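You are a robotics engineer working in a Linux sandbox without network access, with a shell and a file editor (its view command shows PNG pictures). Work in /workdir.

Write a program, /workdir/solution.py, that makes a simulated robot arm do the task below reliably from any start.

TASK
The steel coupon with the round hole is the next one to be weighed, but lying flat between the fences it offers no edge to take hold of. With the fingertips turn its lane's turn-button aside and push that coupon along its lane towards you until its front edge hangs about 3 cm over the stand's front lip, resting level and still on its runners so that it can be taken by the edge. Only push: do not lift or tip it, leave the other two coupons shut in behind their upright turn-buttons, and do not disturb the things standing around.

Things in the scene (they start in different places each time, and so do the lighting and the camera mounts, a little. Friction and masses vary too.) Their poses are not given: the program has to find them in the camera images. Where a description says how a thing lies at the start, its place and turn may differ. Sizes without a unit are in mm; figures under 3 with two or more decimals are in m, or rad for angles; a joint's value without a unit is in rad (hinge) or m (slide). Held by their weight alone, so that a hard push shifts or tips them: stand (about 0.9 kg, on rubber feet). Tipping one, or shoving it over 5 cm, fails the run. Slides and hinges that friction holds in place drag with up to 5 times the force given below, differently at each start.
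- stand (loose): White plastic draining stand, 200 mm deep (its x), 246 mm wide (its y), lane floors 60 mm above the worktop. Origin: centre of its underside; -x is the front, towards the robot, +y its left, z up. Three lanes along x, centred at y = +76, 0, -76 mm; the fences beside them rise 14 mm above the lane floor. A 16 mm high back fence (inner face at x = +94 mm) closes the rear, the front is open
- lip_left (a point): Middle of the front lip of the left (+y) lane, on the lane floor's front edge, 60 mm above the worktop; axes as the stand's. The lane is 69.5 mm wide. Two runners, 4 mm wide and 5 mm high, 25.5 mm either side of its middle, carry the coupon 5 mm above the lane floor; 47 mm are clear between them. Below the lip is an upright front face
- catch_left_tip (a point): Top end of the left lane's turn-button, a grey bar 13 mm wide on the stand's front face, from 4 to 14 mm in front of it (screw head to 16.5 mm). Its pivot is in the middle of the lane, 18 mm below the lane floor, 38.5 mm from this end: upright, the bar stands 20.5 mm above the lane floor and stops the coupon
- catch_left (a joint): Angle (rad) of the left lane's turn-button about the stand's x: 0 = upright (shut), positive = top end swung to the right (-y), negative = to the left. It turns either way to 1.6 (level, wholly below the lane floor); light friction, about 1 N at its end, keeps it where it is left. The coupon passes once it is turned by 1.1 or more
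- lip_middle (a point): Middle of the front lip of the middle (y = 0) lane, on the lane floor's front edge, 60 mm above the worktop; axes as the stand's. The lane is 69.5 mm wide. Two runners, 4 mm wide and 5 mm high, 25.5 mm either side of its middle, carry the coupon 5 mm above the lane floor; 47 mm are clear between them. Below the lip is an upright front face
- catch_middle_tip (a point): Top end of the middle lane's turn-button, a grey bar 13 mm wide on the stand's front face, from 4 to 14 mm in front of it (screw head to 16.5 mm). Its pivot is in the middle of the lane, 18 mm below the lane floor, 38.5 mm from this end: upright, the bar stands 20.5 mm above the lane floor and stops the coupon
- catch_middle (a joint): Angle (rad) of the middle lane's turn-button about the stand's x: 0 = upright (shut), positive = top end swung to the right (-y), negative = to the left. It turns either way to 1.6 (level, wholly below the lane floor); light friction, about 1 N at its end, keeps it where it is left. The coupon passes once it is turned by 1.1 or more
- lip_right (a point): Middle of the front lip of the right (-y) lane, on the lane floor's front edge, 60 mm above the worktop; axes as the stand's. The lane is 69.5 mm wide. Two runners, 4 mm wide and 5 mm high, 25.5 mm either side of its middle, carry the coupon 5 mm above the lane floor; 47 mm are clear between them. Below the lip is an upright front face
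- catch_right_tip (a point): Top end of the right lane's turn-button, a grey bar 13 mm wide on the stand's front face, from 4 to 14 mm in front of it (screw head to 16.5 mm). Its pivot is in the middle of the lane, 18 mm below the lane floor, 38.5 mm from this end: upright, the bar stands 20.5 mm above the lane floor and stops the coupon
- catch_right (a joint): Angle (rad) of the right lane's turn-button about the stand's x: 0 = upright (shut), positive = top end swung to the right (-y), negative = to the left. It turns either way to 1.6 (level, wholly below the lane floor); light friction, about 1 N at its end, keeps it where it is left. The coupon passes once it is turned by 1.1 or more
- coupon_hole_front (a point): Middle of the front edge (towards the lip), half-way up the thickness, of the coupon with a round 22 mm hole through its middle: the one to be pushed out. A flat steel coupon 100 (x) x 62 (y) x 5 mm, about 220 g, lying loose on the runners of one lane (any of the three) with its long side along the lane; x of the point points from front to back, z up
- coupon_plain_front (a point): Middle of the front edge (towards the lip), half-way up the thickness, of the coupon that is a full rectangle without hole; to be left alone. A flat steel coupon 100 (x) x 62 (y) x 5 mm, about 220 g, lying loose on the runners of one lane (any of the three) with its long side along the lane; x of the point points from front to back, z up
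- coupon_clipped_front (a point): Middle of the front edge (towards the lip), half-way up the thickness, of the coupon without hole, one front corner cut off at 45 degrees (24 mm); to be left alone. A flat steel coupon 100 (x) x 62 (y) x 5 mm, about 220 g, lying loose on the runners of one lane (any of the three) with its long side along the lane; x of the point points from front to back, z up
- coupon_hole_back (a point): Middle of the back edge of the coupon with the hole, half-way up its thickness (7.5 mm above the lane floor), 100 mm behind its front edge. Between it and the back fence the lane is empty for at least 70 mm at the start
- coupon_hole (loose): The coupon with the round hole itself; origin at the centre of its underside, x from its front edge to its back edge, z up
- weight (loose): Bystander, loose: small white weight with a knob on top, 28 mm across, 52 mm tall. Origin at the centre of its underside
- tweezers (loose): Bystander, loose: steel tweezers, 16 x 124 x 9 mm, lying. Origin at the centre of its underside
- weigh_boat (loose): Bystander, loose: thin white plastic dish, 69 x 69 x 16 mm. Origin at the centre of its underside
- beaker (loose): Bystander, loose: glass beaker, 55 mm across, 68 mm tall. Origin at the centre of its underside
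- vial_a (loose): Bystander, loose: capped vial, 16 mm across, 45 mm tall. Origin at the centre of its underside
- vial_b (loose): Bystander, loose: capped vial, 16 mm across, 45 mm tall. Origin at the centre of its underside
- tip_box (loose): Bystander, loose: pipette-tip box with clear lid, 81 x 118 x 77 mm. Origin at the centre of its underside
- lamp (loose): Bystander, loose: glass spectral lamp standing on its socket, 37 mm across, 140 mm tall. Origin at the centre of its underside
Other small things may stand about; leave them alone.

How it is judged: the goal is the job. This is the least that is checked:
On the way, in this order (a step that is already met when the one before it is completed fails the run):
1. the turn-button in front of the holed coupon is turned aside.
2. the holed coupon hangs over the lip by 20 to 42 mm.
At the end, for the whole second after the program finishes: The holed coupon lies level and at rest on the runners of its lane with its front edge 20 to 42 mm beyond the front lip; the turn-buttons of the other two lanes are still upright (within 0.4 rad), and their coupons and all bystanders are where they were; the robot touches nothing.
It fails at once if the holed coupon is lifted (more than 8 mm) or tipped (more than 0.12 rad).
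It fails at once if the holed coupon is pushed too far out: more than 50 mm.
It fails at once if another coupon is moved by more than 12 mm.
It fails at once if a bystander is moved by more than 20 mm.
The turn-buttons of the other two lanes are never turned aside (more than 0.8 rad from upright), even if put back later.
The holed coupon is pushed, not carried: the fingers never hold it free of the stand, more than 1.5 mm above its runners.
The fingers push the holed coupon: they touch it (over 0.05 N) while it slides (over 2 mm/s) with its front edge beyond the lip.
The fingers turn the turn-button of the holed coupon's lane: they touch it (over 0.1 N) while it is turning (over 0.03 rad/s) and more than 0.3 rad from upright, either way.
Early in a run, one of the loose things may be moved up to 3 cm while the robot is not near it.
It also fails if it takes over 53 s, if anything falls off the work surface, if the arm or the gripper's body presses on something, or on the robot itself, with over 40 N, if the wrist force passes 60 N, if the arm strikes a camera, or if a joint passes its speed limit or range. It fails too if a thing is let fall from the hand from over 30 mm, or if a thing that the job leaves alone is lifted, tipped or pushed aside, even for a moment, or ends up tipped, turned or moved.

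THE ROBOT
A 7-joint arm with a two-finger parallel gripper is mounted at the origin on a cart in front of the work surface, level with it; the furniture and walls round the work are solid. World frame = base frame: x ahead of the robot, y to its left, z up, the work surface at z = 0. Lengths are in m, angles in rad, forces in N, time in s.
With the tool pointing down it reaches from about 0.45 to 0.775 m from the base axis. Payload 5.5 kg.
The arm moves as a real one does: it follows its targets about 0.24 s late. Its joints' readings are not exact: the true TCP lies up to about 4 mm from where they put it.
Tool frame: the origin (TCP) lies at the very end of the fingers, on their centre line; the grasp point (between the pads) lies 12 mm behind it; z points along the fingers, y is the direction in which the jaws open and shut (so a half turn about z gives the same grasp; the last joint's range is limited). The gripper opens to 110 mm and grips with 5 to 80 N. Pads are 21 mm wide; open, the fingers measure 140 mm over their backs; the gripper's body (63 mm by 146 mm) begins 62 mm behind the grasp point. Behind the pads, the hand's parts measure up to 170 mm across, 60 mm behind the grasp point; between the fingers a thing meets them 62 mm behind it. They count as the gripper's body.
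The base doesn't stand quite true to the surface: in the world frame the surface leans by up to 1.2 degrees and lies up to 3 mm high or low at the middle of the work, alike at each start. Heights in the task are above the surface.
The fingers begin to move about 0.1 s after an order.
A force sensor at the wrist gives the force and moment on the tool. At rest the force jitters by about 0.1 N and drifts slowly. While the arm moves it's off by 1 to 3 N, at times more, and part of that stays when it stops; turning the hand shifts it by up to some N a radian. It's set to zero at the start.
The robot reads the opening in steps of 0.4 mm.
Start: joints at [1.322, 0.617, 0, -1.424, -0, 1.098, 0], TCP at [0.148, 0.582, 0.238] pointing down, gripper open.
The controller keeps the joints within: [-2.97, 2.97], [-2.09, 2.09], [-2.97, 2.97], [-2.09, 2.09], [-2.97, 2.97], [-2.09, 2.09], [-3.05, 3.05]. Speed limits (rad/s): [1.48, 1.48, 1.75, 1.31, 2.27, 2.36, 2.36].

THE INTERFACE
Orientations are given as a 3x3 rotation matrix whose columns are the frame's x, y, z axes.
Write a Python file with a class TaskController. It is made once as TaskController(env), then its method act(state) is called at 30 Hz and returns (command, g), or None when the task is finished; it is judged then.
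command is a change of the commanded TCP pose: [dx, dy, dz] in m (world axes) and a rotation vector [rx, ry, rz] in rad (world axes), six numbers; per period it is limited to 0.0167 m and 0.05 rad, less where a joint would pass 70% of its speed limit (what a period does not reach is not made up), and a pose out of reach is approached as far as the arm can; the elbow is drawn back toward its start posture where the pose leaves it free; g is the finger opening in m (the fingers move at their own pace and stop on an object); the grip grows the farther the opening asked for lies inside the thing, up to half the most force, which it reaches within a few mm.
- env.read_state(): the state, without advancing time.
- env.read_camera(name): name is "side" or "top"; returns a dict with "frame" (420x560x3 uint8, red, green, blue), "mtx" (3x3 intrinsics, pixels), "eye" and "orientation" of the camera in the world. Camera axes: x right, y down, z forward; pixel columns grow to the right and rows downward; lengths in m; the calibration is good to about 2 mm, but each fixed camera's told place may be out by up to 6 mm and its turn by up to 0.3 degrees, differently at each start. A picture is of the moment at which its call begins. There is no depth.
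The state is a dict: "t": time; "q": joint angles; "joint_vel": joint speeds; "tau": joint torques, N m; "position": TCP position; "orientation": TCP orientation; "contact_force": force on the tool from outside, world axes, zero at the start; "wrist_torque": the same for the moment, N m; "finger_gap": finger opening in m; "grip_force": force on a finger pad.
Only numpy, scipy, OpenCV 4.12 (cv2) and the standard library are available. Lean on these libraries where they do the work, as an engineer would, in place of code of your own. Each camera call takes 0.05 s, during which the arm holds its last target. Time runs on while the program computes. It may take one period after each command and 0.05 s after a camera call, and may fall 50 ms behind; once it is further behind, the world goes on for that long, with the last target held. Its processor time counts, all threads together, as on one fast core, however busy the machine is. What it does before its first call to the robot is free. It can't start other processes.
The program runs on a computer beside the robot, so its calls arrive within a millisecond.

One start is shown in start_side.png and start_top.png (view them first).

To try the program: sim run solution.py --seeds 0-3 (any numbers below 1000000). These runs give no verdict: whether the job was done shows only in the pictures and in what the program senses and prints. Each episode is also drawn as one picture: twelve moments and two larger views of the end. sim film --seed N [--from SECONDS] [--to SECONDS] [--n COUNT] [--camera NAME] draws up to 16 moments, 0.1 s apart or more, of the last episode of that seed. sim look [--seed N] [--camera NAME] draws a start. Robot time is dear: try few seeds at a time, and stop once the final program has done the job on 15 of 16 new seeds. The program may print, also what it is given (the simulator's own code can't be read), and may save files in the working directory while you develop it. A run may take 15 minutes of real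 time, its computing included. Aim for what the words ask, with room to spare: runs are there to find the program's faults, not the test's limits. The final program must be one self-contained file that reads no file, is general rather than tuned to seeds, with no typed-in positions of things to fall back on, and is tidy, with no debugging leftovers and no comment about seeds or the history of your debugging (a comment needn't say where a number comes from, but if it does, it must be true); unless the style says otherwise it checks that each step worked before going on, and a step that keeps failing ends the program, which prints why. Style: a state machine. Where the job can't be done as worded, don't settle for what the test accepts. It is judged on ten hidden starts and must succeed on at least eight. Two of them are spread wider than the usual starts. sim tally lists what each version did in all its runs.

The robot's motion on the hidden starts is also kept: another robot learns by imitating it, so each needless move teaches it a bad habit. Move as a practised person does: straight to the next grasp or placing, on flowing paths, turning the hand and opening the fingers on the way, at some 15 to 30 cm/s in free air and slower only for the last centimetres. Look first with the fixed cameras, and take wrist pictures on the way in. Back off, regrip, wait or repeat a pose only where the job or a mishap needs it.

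View /workdir/start_side.png

View /workdir/start_top.png

```bash
cd /workdir; ls -la; sim --help; sim run --help; sim look --help; sim film --help; nproc; python3 -c "import cv2,scipy,numpy;print(cv2.__version__,scipy.__version__,numpy.__version__)"
```

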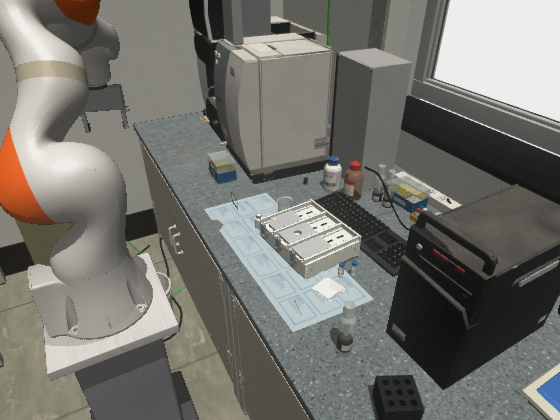

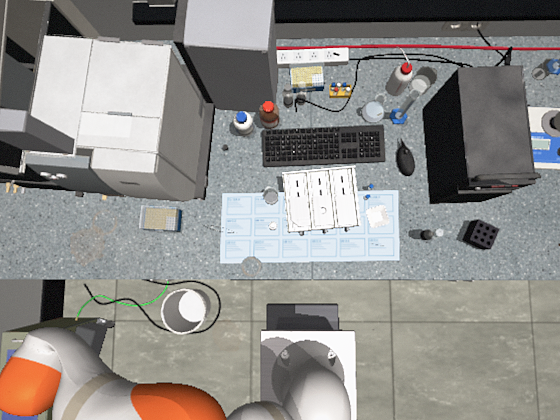

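```text
total 764
drwxr-xr-x  3 agent agent   4096 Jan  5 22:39 .
drwxr-xr-x 23 root  root    4096 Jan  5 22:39 ..
drwxr-xr-x  2 agent agent   4096 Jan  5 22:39 pics
-rw-r--r--  1 agent agent 358666 Jan  1  1970 start_side.png
-rw-r--r--  1 agent agent 407956 Jan  1  1970 start_top.png
usage: sim [-h] {run,look,film,tally} ...

positional arguments:
  {run,look,film,tally}

options:
  -h, --help            show this help message and exit
usage: sim run [-h] [--seeds SEEDS] [--film] program

positional arguments:
  program

options:
  -h, --help     show this help message and exit
  --seeds SEEDS
  --film
usage: sim look [-h] [--seed SEED] [--camera CAMERA]

options:
  -h, --help       show this help message and exit
  --seed SEED
  --camera CAMERA
usage: sim film [-h] [--seed SEED] [--from START] [--to STOP] [--n N]
                [--camera CAMERA]

options:
  -h, --help       show this help message and exit
  --seed SEED
  --from START
  --to STOP
  --n N
  --camera CAMERA
4
4.12.0 1.16.1 2.3.5
```

```bash
cd /workdir; ls pics; mkdir -p data; cat > grab.py <<'E'
import numpy as np, pickle, time, os
class TaskController:
    def __init__(s, env):
        s.env=env
    def act(s, st):
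        d={n:s.env.read_camera(n) for n in ("top","side")}
        d['top2']=s.env.read_camera('top')
        d['state']=st
        k="%.5f"%d['top']['eye'][0]
        pickle.dump(d,open("data/g_%s.pkl"%k,"wb"))
        print("KEY",k)
        for n in ("top","side"): print(n,np.round(d[n]['eye'],4),np.round(d[n]['mtx'],1).tolist(),np.round(d[n]['orientation'],3).tolist())
        print(st)
        return None
E
time sim run grab.py --seeds 0-5; ls data pics
```

```text
seed 0: ran (1.45 s)
  peaks (forces smoothed over 0.04 s; joint_speed as a share of its limit): {'wrist_N': 0.03, 'joint_speed': 0.0}
  printed:
    KEY 0.39351
    top [0.3935 0.0809 1.3813] [[396.2, 0.0, 281.9], [0.0, 396.2, 209.9], [0.0, 0.0, 1.0]] [[0.003, -0.993, 0.12], [-1.0, -0.002, 0.005], [-0.005, -0.12, -0.993]]
    side [ 0.0409 -0.9111  0.8038] [[413.2, 0.0, 276.4], [0.0, 413.2, 211.4], [0.0, 0.0, 1.0]] [[0.884, -0.277, 0.376], [-0.466, -0.482, 0.742], [-0.024, -0.831, -0.555]]
    {'t': 0.0, 'q': array([ 1.32199612e+00,  6.17297932e-01,  7.42669792e-06, -1.42439825e+00,
           -3.22258599e-08,  1.09829051e+00,  7.40836602e-06]), 'joint_vel': array([-3.03899470e-03, -1.21799190e-03, -2.31852497e-03, -8.80425565e-05,
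            1.29059248e-03,  4.91559946e-03,  3.94442515e-04]), 'tau': array([-1.71090581e-01, -6.04990101e+01, -6.19157805e-01,  2.45585403e+01,
           -6.51478135e-01,  3.57204746e-02,  1.33357004e-02]), 'position': array([0.14774806, 0.58155492, 0.23751211]), 'orientation': array([[-2.46242271e-01, -9.69208229e-01,  3.91305592e-04],
           [-9.69206977e-01,  2.46242582e-01,  1.55756407e-03],
           [-1.60596001e-03,  4.28200356e-06, -9.99998710e-01]]), 'contact_force': array([0., 0., 0.]), 'wrist_torque': array([-0.0028984 , -0.00187479, -0.00435966]), 'grip_force': 0.0, 'finger_gap': 0.110656}
seed 1: ran (1.45 s)
  peaks (forces smoothed over 0.04 s; joint_speed as a share of its limit): {'wrist_N': 0.03, 'joint_speed': 0.0}
  printed:
    KEY 0.39328
    top [0.3933 0.0703 1.3767] [[396.2, 0.0, 281.9], [0.0, 396.2, 209.9], [0.0, 0.0, 1.0]] [[-0.019, -0.995, 0.096], [-1.0, 0.019, 0.0], [-0.002, -0.096, -0.995]]
    side [ 0.0585 -0.9062  0.827 ] [[413.2, 0.0, 276.4], [0.0, 413.2, 211.4], [0.0, 0.0, 1.0]] [[0.891, -0.273, 0.362], [-0.453, -0.515, 0.728], [-0.013, -0.812, -0.583]]
    {'t': 0.0, 'q': array([ 1.32200085e+00,  6.17302262e-01,  8.38141082e-07, -1.42440295e+00,
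            1.30235123e-06,  1.09830301e+00, -1.92970069e-06]), 'joint_vel': array([-0.00261837, -0.00014975,  0.00316939,  0.00240038,  0.00165166,
            0.00273221,  0.00121853]), 'tau': array([-1.69142894e-01, -6.04845174e+01, -6.12190663e-01,  2.45757922e+01,
           -6.38568271e-01,  4.12866653e-02,  1.31087846e-02]), 'position': array([0.14774702, 0.58154873, 0.23750783]), 'orientation': array([[-2.46234440e-01, -9.69210220e-01,  3.88550000e-04],
           [-9.69209002e-01,  2.46234746e-01,  1.53605177e-03],
           [-1.58443158e-03,  1.64268844e-06, -9.99998745e-01]]), 'contact_force': array([0., 0., 0.]), 'wrist_torque': array([ 0.00430216, -0.00984313,  0.00291219]), 'grip_force': 0.0, 'finger_gap': 0.110656}
seed 2: ran (1.45 s)
  peaks (forces smoothed over 0.04 s; joint_speed as a share of its limit): {'wrist_N': 0.03, 'joint_speed': 0.0}
  printed:
    KEY 0.37958
    top [0.3796 0.0626 1.4056] [[396.2, 0.0, 281.9], [0.0, 396.2, 209.9], [0.0, 0.0, 1.0]] [[-0.029, -0.993, 0.117], [-0.999, 0.031, 0.01], [-0.013, -0.116, -0.993]]
    side [ 0.0636 -0.9112  0.8221] [[413.2, 0.0, 276.4], [0.0, 413.2, 211.4], [0.0, 0.0, 1.0]] [[0.892, -0.262, 0.368], [-0.451, -0.483, 0.751], [-0.019, -0.836, -0.549]]
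    {'t': 0.0, 'q': array([ 1.32200721e+00,  6.17302423e-01,  3.87666613e-06, -1.42439869e+00,
           -3.83765238e-06,  1.09830680e+00,  1.21881068e-06]), 'joint_vel': array([ 0.00163056,  0.00099793,  0.00178751, -0.00218507,  0.00129657,
            0.00126451,  0.00032937]), 'tau': array([-1.71352034e-01, -6.04978200e+01, -6.33851065e-01,  2.45583823e+01,
           -6.47507720e-01,  3.67040698e-02, -2.34038550e-03]), 'position': array([0.14774315, 0.58155063, 0.23750925]), 'orientation': array([[-2.46226662e-01, -9.69212194e-01,  3.91344067e-04],
           [-9.69210978e-01,  2.46226973e-01,  1.53566189e-03],
           [-1.58474170e-03, -1.17406380e-06, -9.99998744e-01]]), 'contact_force': array([0., 0., 0.]), 'wrist_torque': array([ 0.00108348,  0.0056526 , -0.00307862]), 'grip_force': 0.0, 'finger_gap': 0.110656}
seed 3: ran (1.45 s)
  peaks (forces smoothed over 0.04 s; joint_speed as a share of its limit): {'wrist_N': 0.03, 'joint_speed': 0.0}
  printed:
    KEY 0.39483
    top [0.3948 0.0622 1.4005] [[396.2, 0.0, 281.9], [0.0, 396.2, 209.9], [0.0, 0.0, 1.0]] [[-0.012, -0.995, 0.103], [-1.0, 0.014, 0.009], [-0.011, -0.103, -0.995]]
    side [ 0.0406 -0.9137  0.8188] [[413.2, 0.0, 276.4], [0.0, 413.2, 211.4], [0.0, 0.0, 1.0]] [[0.897, -0.232, 0.376], [-0.441, -0.512, 0.737], [0.022, -0.827, -0.562]]
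    {'t': 0.0, 'q': array([ 1.32200262e+00,  6.17301573e-01, -8.42008704e-07, -1.42439923e+00,
            7.66085498e-06,  1.09830052e+00,  2.70853966e-06]), 'joint_vel': array([ 1.29090471e-04,  1.56562784e-03, -5.03945084e-04, -1.51533925e-03,
           -9.70115013e-05, -1.20137449e-03, -4.57384377e-05]), 'tau': array([-1.56638223e-01, -6.04916312e+01, -6.26284615e-01,  2.45451468e+01,
           -6.47884503e-01,  4.51159641e-02,  1.61334614e-02]), 'position': array([0.14774596, 0.5815516 , 0.23750958]), 'orientation': array([[-2.46241341e-01, -9.69208467e-01,  3.85704179e-04],
           [-9.69207238e-01,  2.46241643e-01,  1.54389689e-03],
           [-1.59133437e-03,  6.34395902e-06, -9.99998734e-01]]), 'contact_force': array([0., 0., 0.]), 'wrist_torque': array([-0.00286327, -0.00398046, -0.00608682]), 'grip_force': 0.0, 'finger_gap': 0.110656}
seed 4: ran (1.45 s)
  peaks (forces smoothed over 0.04 s; joint_speed as a share of its limit): {'wrist_N': 0.03, 'joint_speed': 0.0}
  printed:
    KEY 0.39547
    top [0.3955 0.0685 1.3733] [[396.2, 0.0, 281.9], [0.0, 396.2, 209.9], [0.0, 0.0, 1.0]] [[-0.033, -0.992, 0.122], [-0.999, 0.033, -0.002], [-0.002, -0.122, -0.992]]
    side [ 0.0476 -0.905   0.8276] [[413.2, 0.0, 276.4], [0.0, 413.2, 211.4], [0.0, 0.0, 1.0]] [[0.891, -0.246, 0.382], [-0.454, -0.507, 0.732], [0.013, -0.826, -0.564]]
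    {'t': 0.0, 'q': array([ 1.32200196e+00,  6.17302460e-01,  2.54258401e-06, -1.42439544e+00,
            2.28785320e-06,  1.09830020e+00, -7.54361524e-06]), 'joint_vel': array([-9.94203042e-04, -1.30405468e-03, -1.25684792e-03,  5.90349172e-04,
            1.00619658e-03, -2.73860830e-05, -5.31964678e-05]), 'tau': array([-1.66151097e-01, -6.05095490e+01, -6.31580698e-01,  2.45610400e+01,
           -6.54477386e-01,  5.57833408e-02, -5.85122671e-03]), 'position': array([0.14774625, 0.58155332, 0.23751039]), 'orientation': array([[-2.46227005e-01, -9.69212108e-01,  3.89232741e-04],
           [-9.69210875e-01,  2.46227313e-01,  1.54632577e-03],
           [-1.59455739e-03,  3.49855682e-06, -9.99998729e-01]]), 'contact_force': array([0., 0., 0.]), 'wrist_torque': array([ 0.01130577, -0.00812027,  0.0121411 ]), 'grip_force': 0.0, 'finger_gap': 0.110656}
seed 5: ran (1.45 s)
  peaks (forces smoothed over 0.04 s; joint_speed as a share of its limit): {'wrist_N': 0.03, 'joint_speed': 0.0}
  printed:
    KEY 0.36992
    top [0.3699 0.0685 1.4033] [[396.2, 0.0, 281.9], [0.0, 396.2, 209.9], [0.0, 0.0, 1.0]] [[-0.02, -0.992, 0.128], [-1.0, 0.02, 0.003], [-0.005, -0.128, -0.992]]
    side [ 0.0695 -0.9163  0.8128] [[413.2, 0.0, 276.4], [0.0, 413.2, 211.4], [0.0, 0.0, 1.0]] [[0.902, -0.255, 0.348], [-0.431, -0.493, 0.756], [-0.021, -0.832, -0.555]]
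    {'t': 0.0, 'q': array([ 1.32200298e+00,  6.17297451e-01,  1.31414516e-06, -1.42440643e+00,
            3.18532289e-06,  1.09829426e+00, -8.97452221e-06]), 'joint_vel': array([-0.0015734 , -0.00257648,  0.00093841, -0.00013288,  0.00117089,
           -0.00307906, -0.00172093]), 'tau': array([-1.60106252e-01, -6.05130690e+01, -6.18297960e-01,  2.45384759e+01,
           -6.57092618e-01,  3.31048451e-02,  1.92499294e-02]), 'position': array([0.14774542, 0.58155063, 0.23750948]), 'orientation': array([[-2.46225996e-01, -9.69212365e-01,  3.89135778e-04],
           [-9.69211131e-01,  2.46226303e-01,  1.54630184e-03],
           [-1.59451033e-03,  3.58498374e-06, -9.99998729e-01]]), 'contact_force': array([0., 0., 0.]), 'wrist_torque': array([-0.00095547,  0.00255748,  0.00409967]), 'grip_force': 0.0, 'finger_gap': 0.110656}
6 run
data:
g_0.36992.pkl
g_0.37958.pkl
g_0.39328.pkl
g_0.39351.pkl
g_0.39483.pkl
g_0.39547.pkl

pics:

real	0m9.471s
user	0m0.021s
sys	0m0.005s
```

```bash
cd /workdir/data; i=0; for k in 0.39351 0.39328 0.37958 0.39483 0.39547 0.36992; do mv g_$k.pkl s$i.pkl; i=$((i+1)); done; cd ..; cat > v.py <<'E'
import pickle,cv2,numpy as np
def proj(c,P):
    q=(np.atleast_2d(P)-c['eye'])@c['orientation']; q=q@c['mtx'].T; return q[:,:2]/q[:,2:]
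for n,h in (('top',80),('side',90)):
    T=[]
    for i in range(6):
        d=pickle.load(open(f'data/s{i}.pkl','rb')); c=d[n]
        u,v=proj(c,[.58,0,.06])[0].astype(int)
        T.append(cv2.resize(c['frame'][v-h:v+h,u-h:u+h,::-1],(640,640),interpolation=cv2.INTER_CUBIC))
    cv2.imwrite(f'pics/{n}.png',np.vstack([np.hstack(T[:3]),np.hstack(T[3:])]))
print(np.std(d['top']['frame'].astype(float)-d['top2']['frame']))
E
python3 v.py
```

View /workdir/pics/top.png

View /workdir/pics/side.png

```text
2.5523853483976864
```

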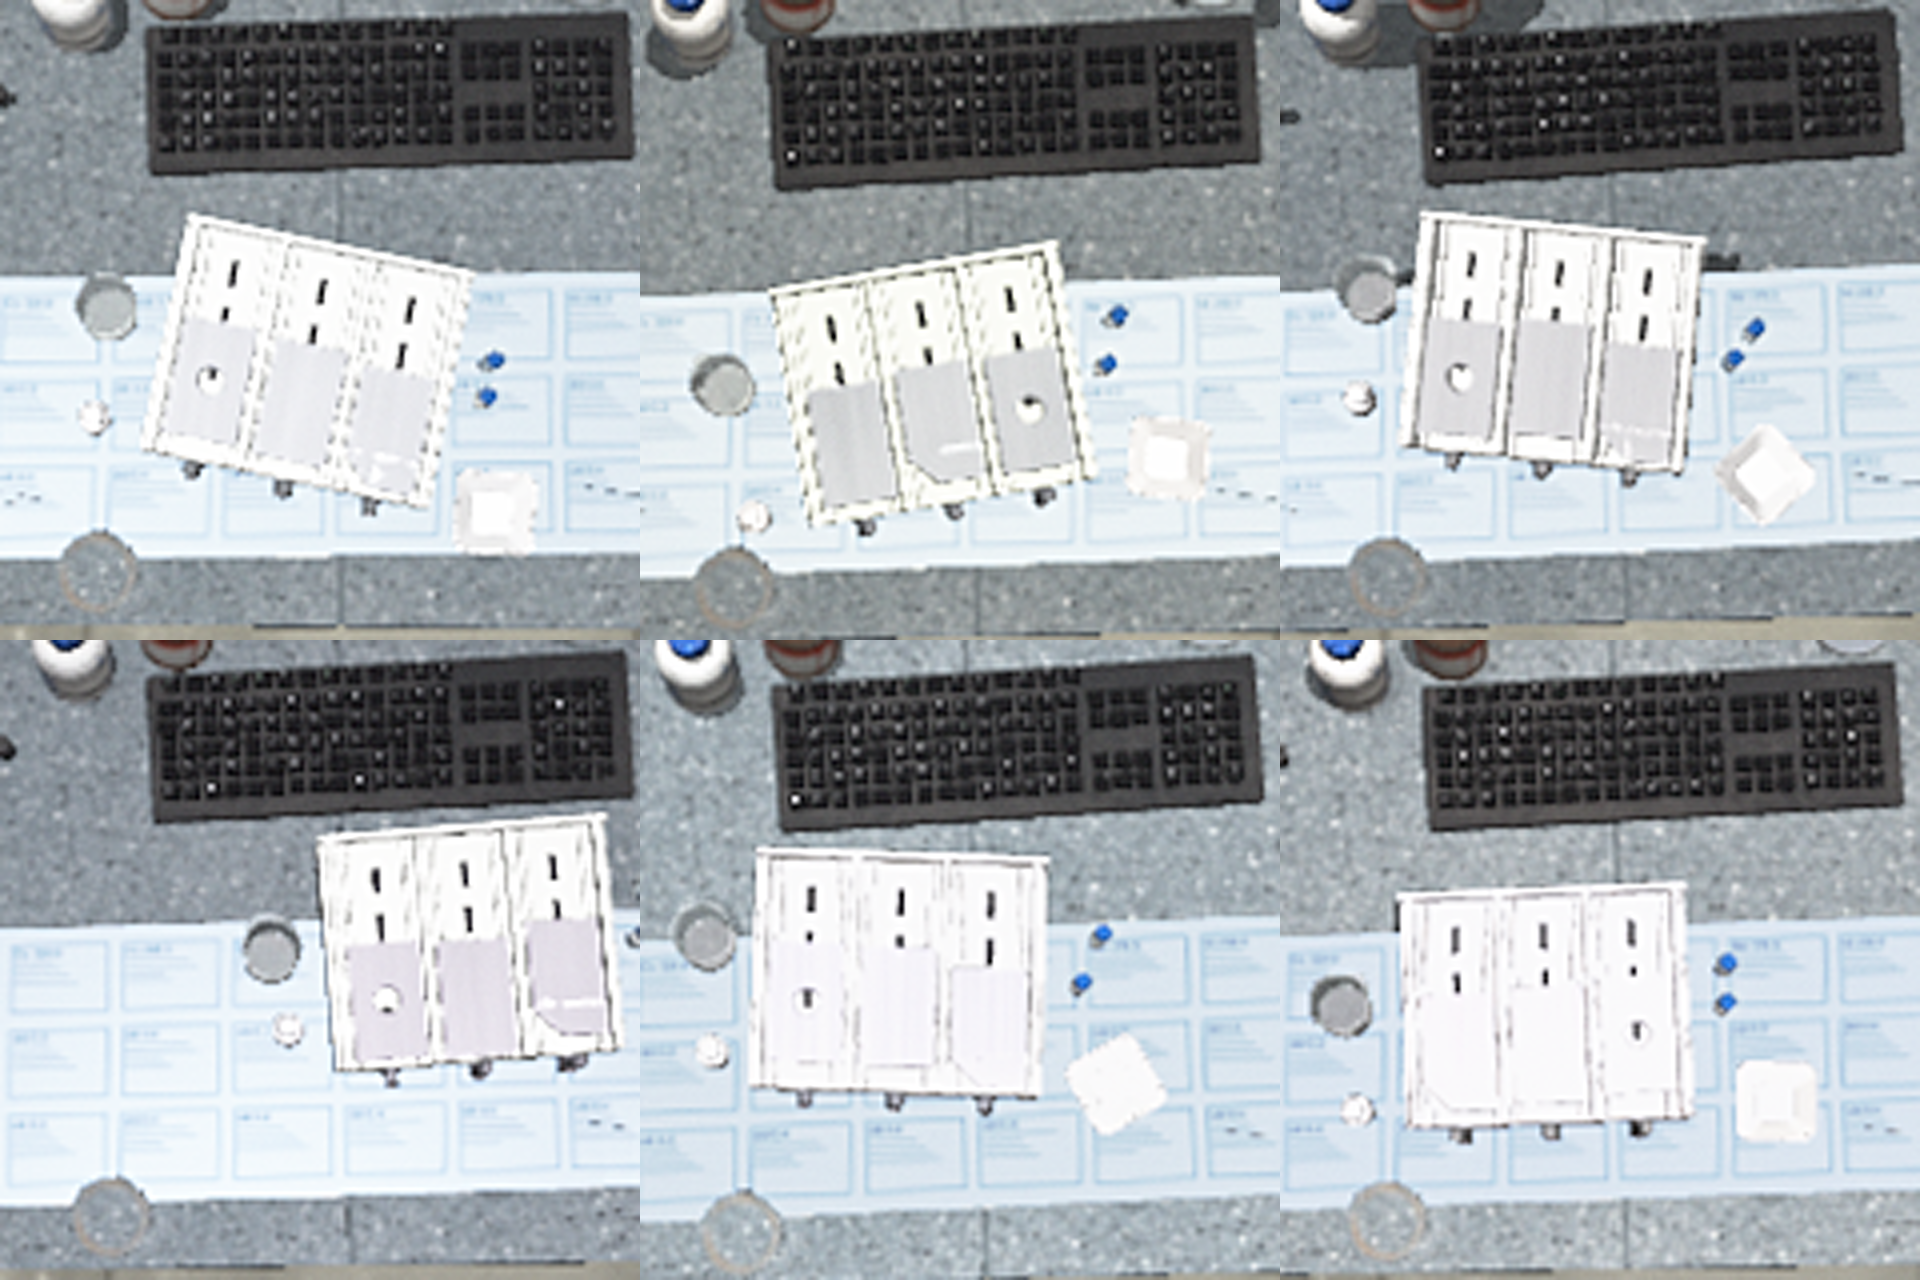

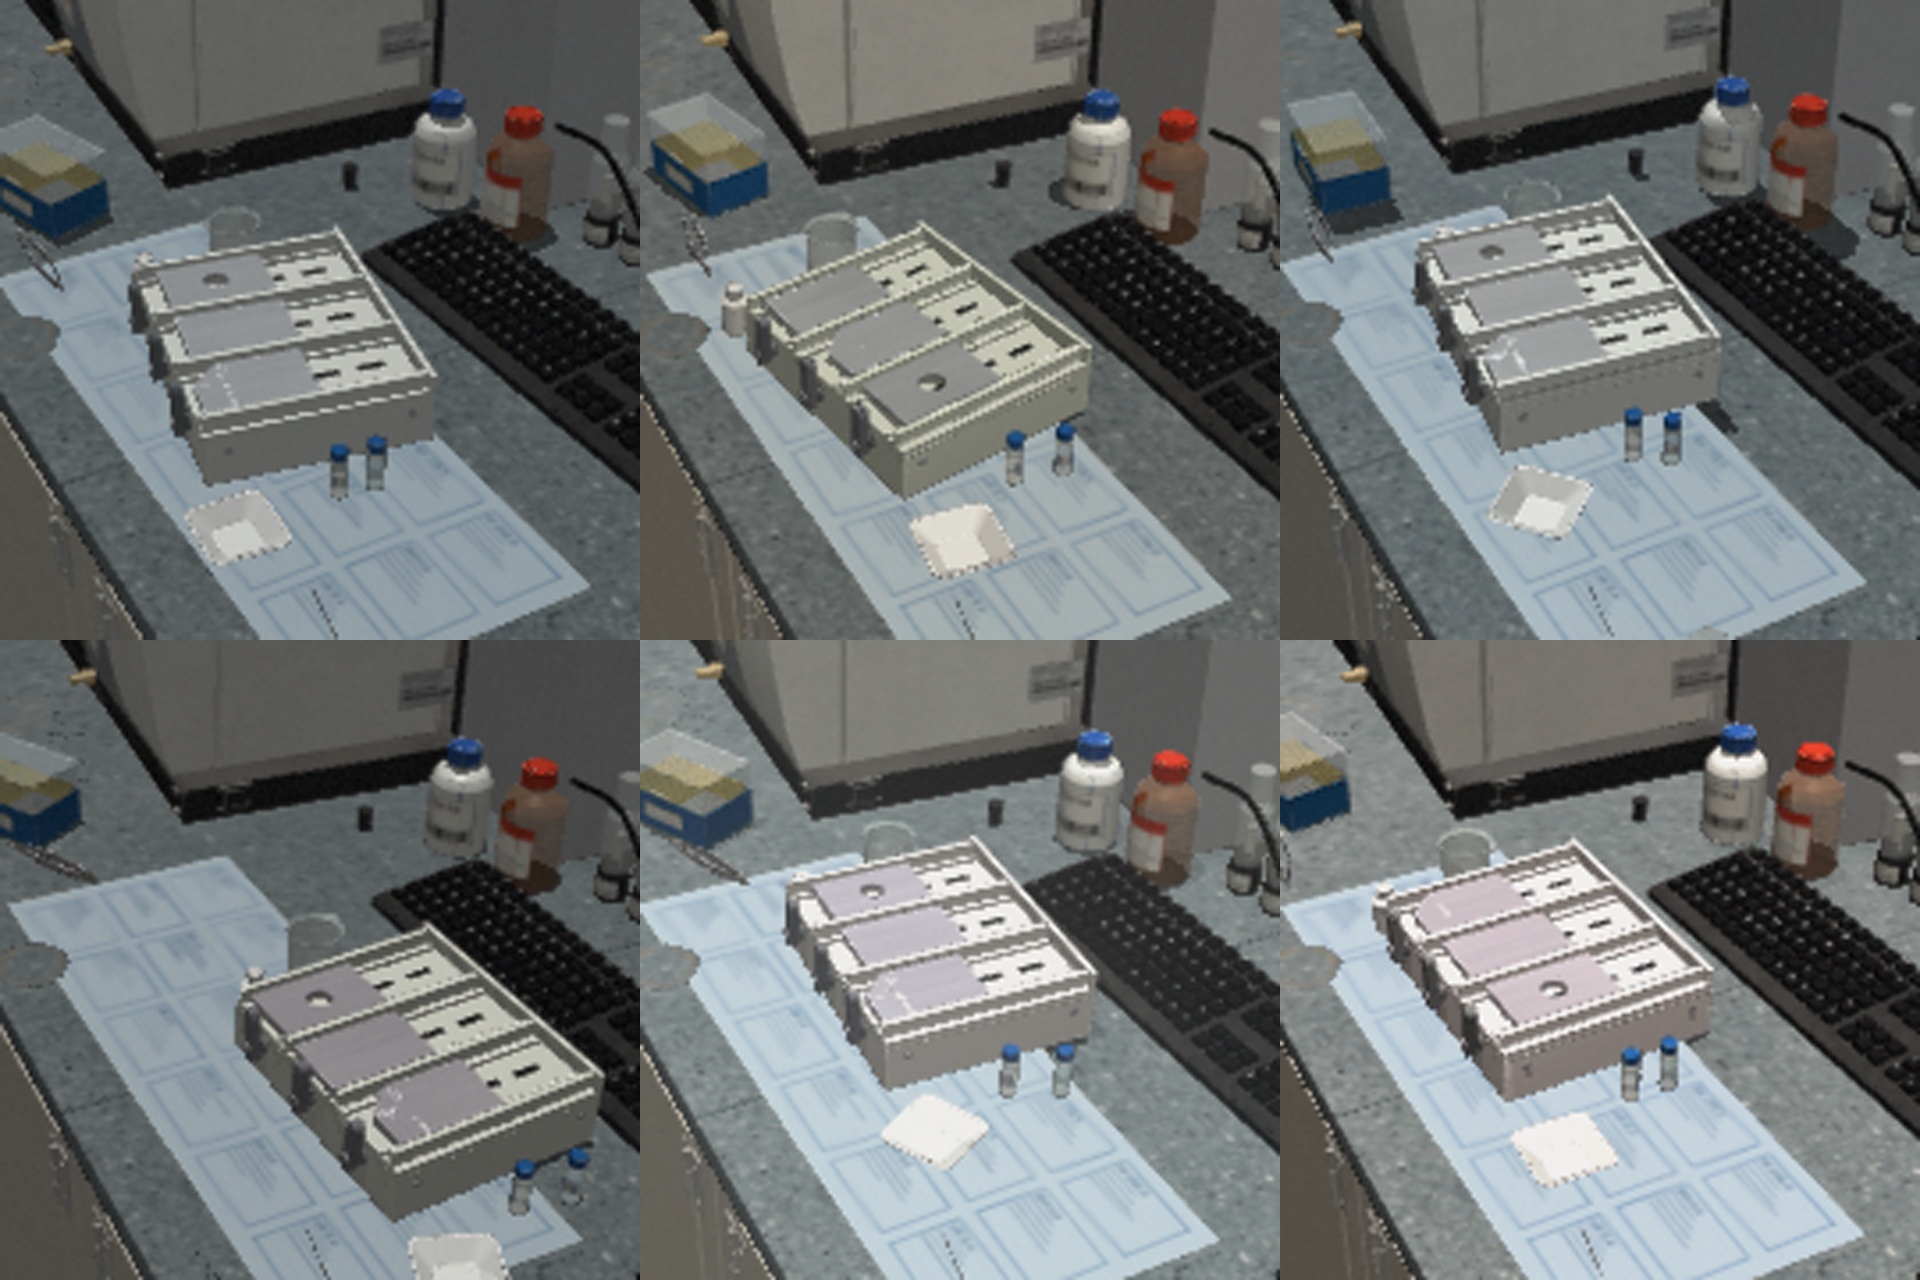

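```bash
cd /workdir; cat > watch.py <<'E'
import numpy as np, pickle, cv2
class TaskController:
    def __init__(s, env):
        s.env=env; s.d=None; s.next=0
    def act(s, st):
        if s.d is None:
            s.d={n:s.env.read_camera(n) for n in ("top","side")}; s.prev=s.d['top']['frame']
        if st['t']>s.next:
            s.next+=.4
            f=s.env.read_camera('top')['frame']; m=cv2.absdiff(f,s.prev).max(2)>40; s.prev=f
            m[280:]=0
            if m.sum()>8: print(round(st['t'],2),m.sum(),np.argwhere(m).mean(0).round())
        if st['t']>5:
            s.d.update({n+'2':s.env.read_camera(n) for n in ("top","side")})
            k="%.5f"%s.d['top']['eye'][0]
            pickle.dump(s.d,open("data/g_%s.pkl"%k,"wb")); print("KEY",k)
            return None
        return np.zeros(6),0.0
E
sim run watch.py --seeds 6-17 | tee w.log | grep -v -e peaks -e printed; awk '/^seed/{s=$2+0} /KEY/{print "mv data/g_"$2".pkl data/s"s".pkl"}' w.log | sh; ls data pics; sim look --seed 0
```

```text
seed 6: ran (6.42 s)
    KEY 0.37770
seed 7: ran (6.42 s)
    KEY 0.39460
seed 8: ran (6.42 s)
    KEY 0.36878
seed 9: ran (6.42 s)
    KEY 0.36752
seed 10: ran (6.42 s)
    KEY 0.38253
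seed 11: ran (6.42 s)
    KEY 0.37081
seed 12: ran (6.42 s)
    KEY 0.37451
seed 13: ran (6.42 s)
    KEY 0.39366
seed 14: ran (6.42 s)
    KEY 0.36964
seed 15: ran (6.42 s)
    KEY 0.37340
seed 16: ran (6.42 s)
    KEY 0.36738
seed 17: ran (6.42 s)
    KEY 0.39056
seed 6 drawn, picture: /workdir/pics/film_18_6.png
seed 7 drawn, picture: /workdir/pics/film_18_7.png
seed 8 drawn, picture: /workdir/pics/film_18_8.png
seed 9 drawn, picture: /workdir/pics/film_18_9.png
seed 10 drawn, picture: /workdir/pics/film_18_10.png
seed 11 drawn, picture: /workdir/pics/film_18_11.png
seed 12 drawn, picture: /workdir/pics/film_18_12.png
seed 13 drawn, picture: /workdir/pics/film_18_13.png
seed 14 drawn, picture: /workdir/pics/film_18_14.png
seed 15 drawn, picture: /workdir/pics/film_18_15.png
seed 16 drawn, picture: /workdir/pics/film_18_16.png
seed 17 drawn, picture: /workdir/pics/film_18_17.png
12 run
data:
s0.pkl
s1.pkl
s10.pkl
s11.pkl
s12.pkl
s13.pkl
s14.pkl
s15.pkl
s16.pkl
s17.pkl
s2.pkl
s3.pkl
s4.pkl
s5.pkl
s6.pkl
s7.pkl
s8.pkl
s9.pkl

pics:
film_18_10.png
film_18_11.png
film_18_12.png
film_18_13.png
film_18_14.png
film_18_15.png
film_18_16.png
film_18_17.png
film_18_6.png
film_18_7.png
film_18_8.png
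film_18_9.png
side.png
top.png
picture: /workdir/pics/look_1.png
```

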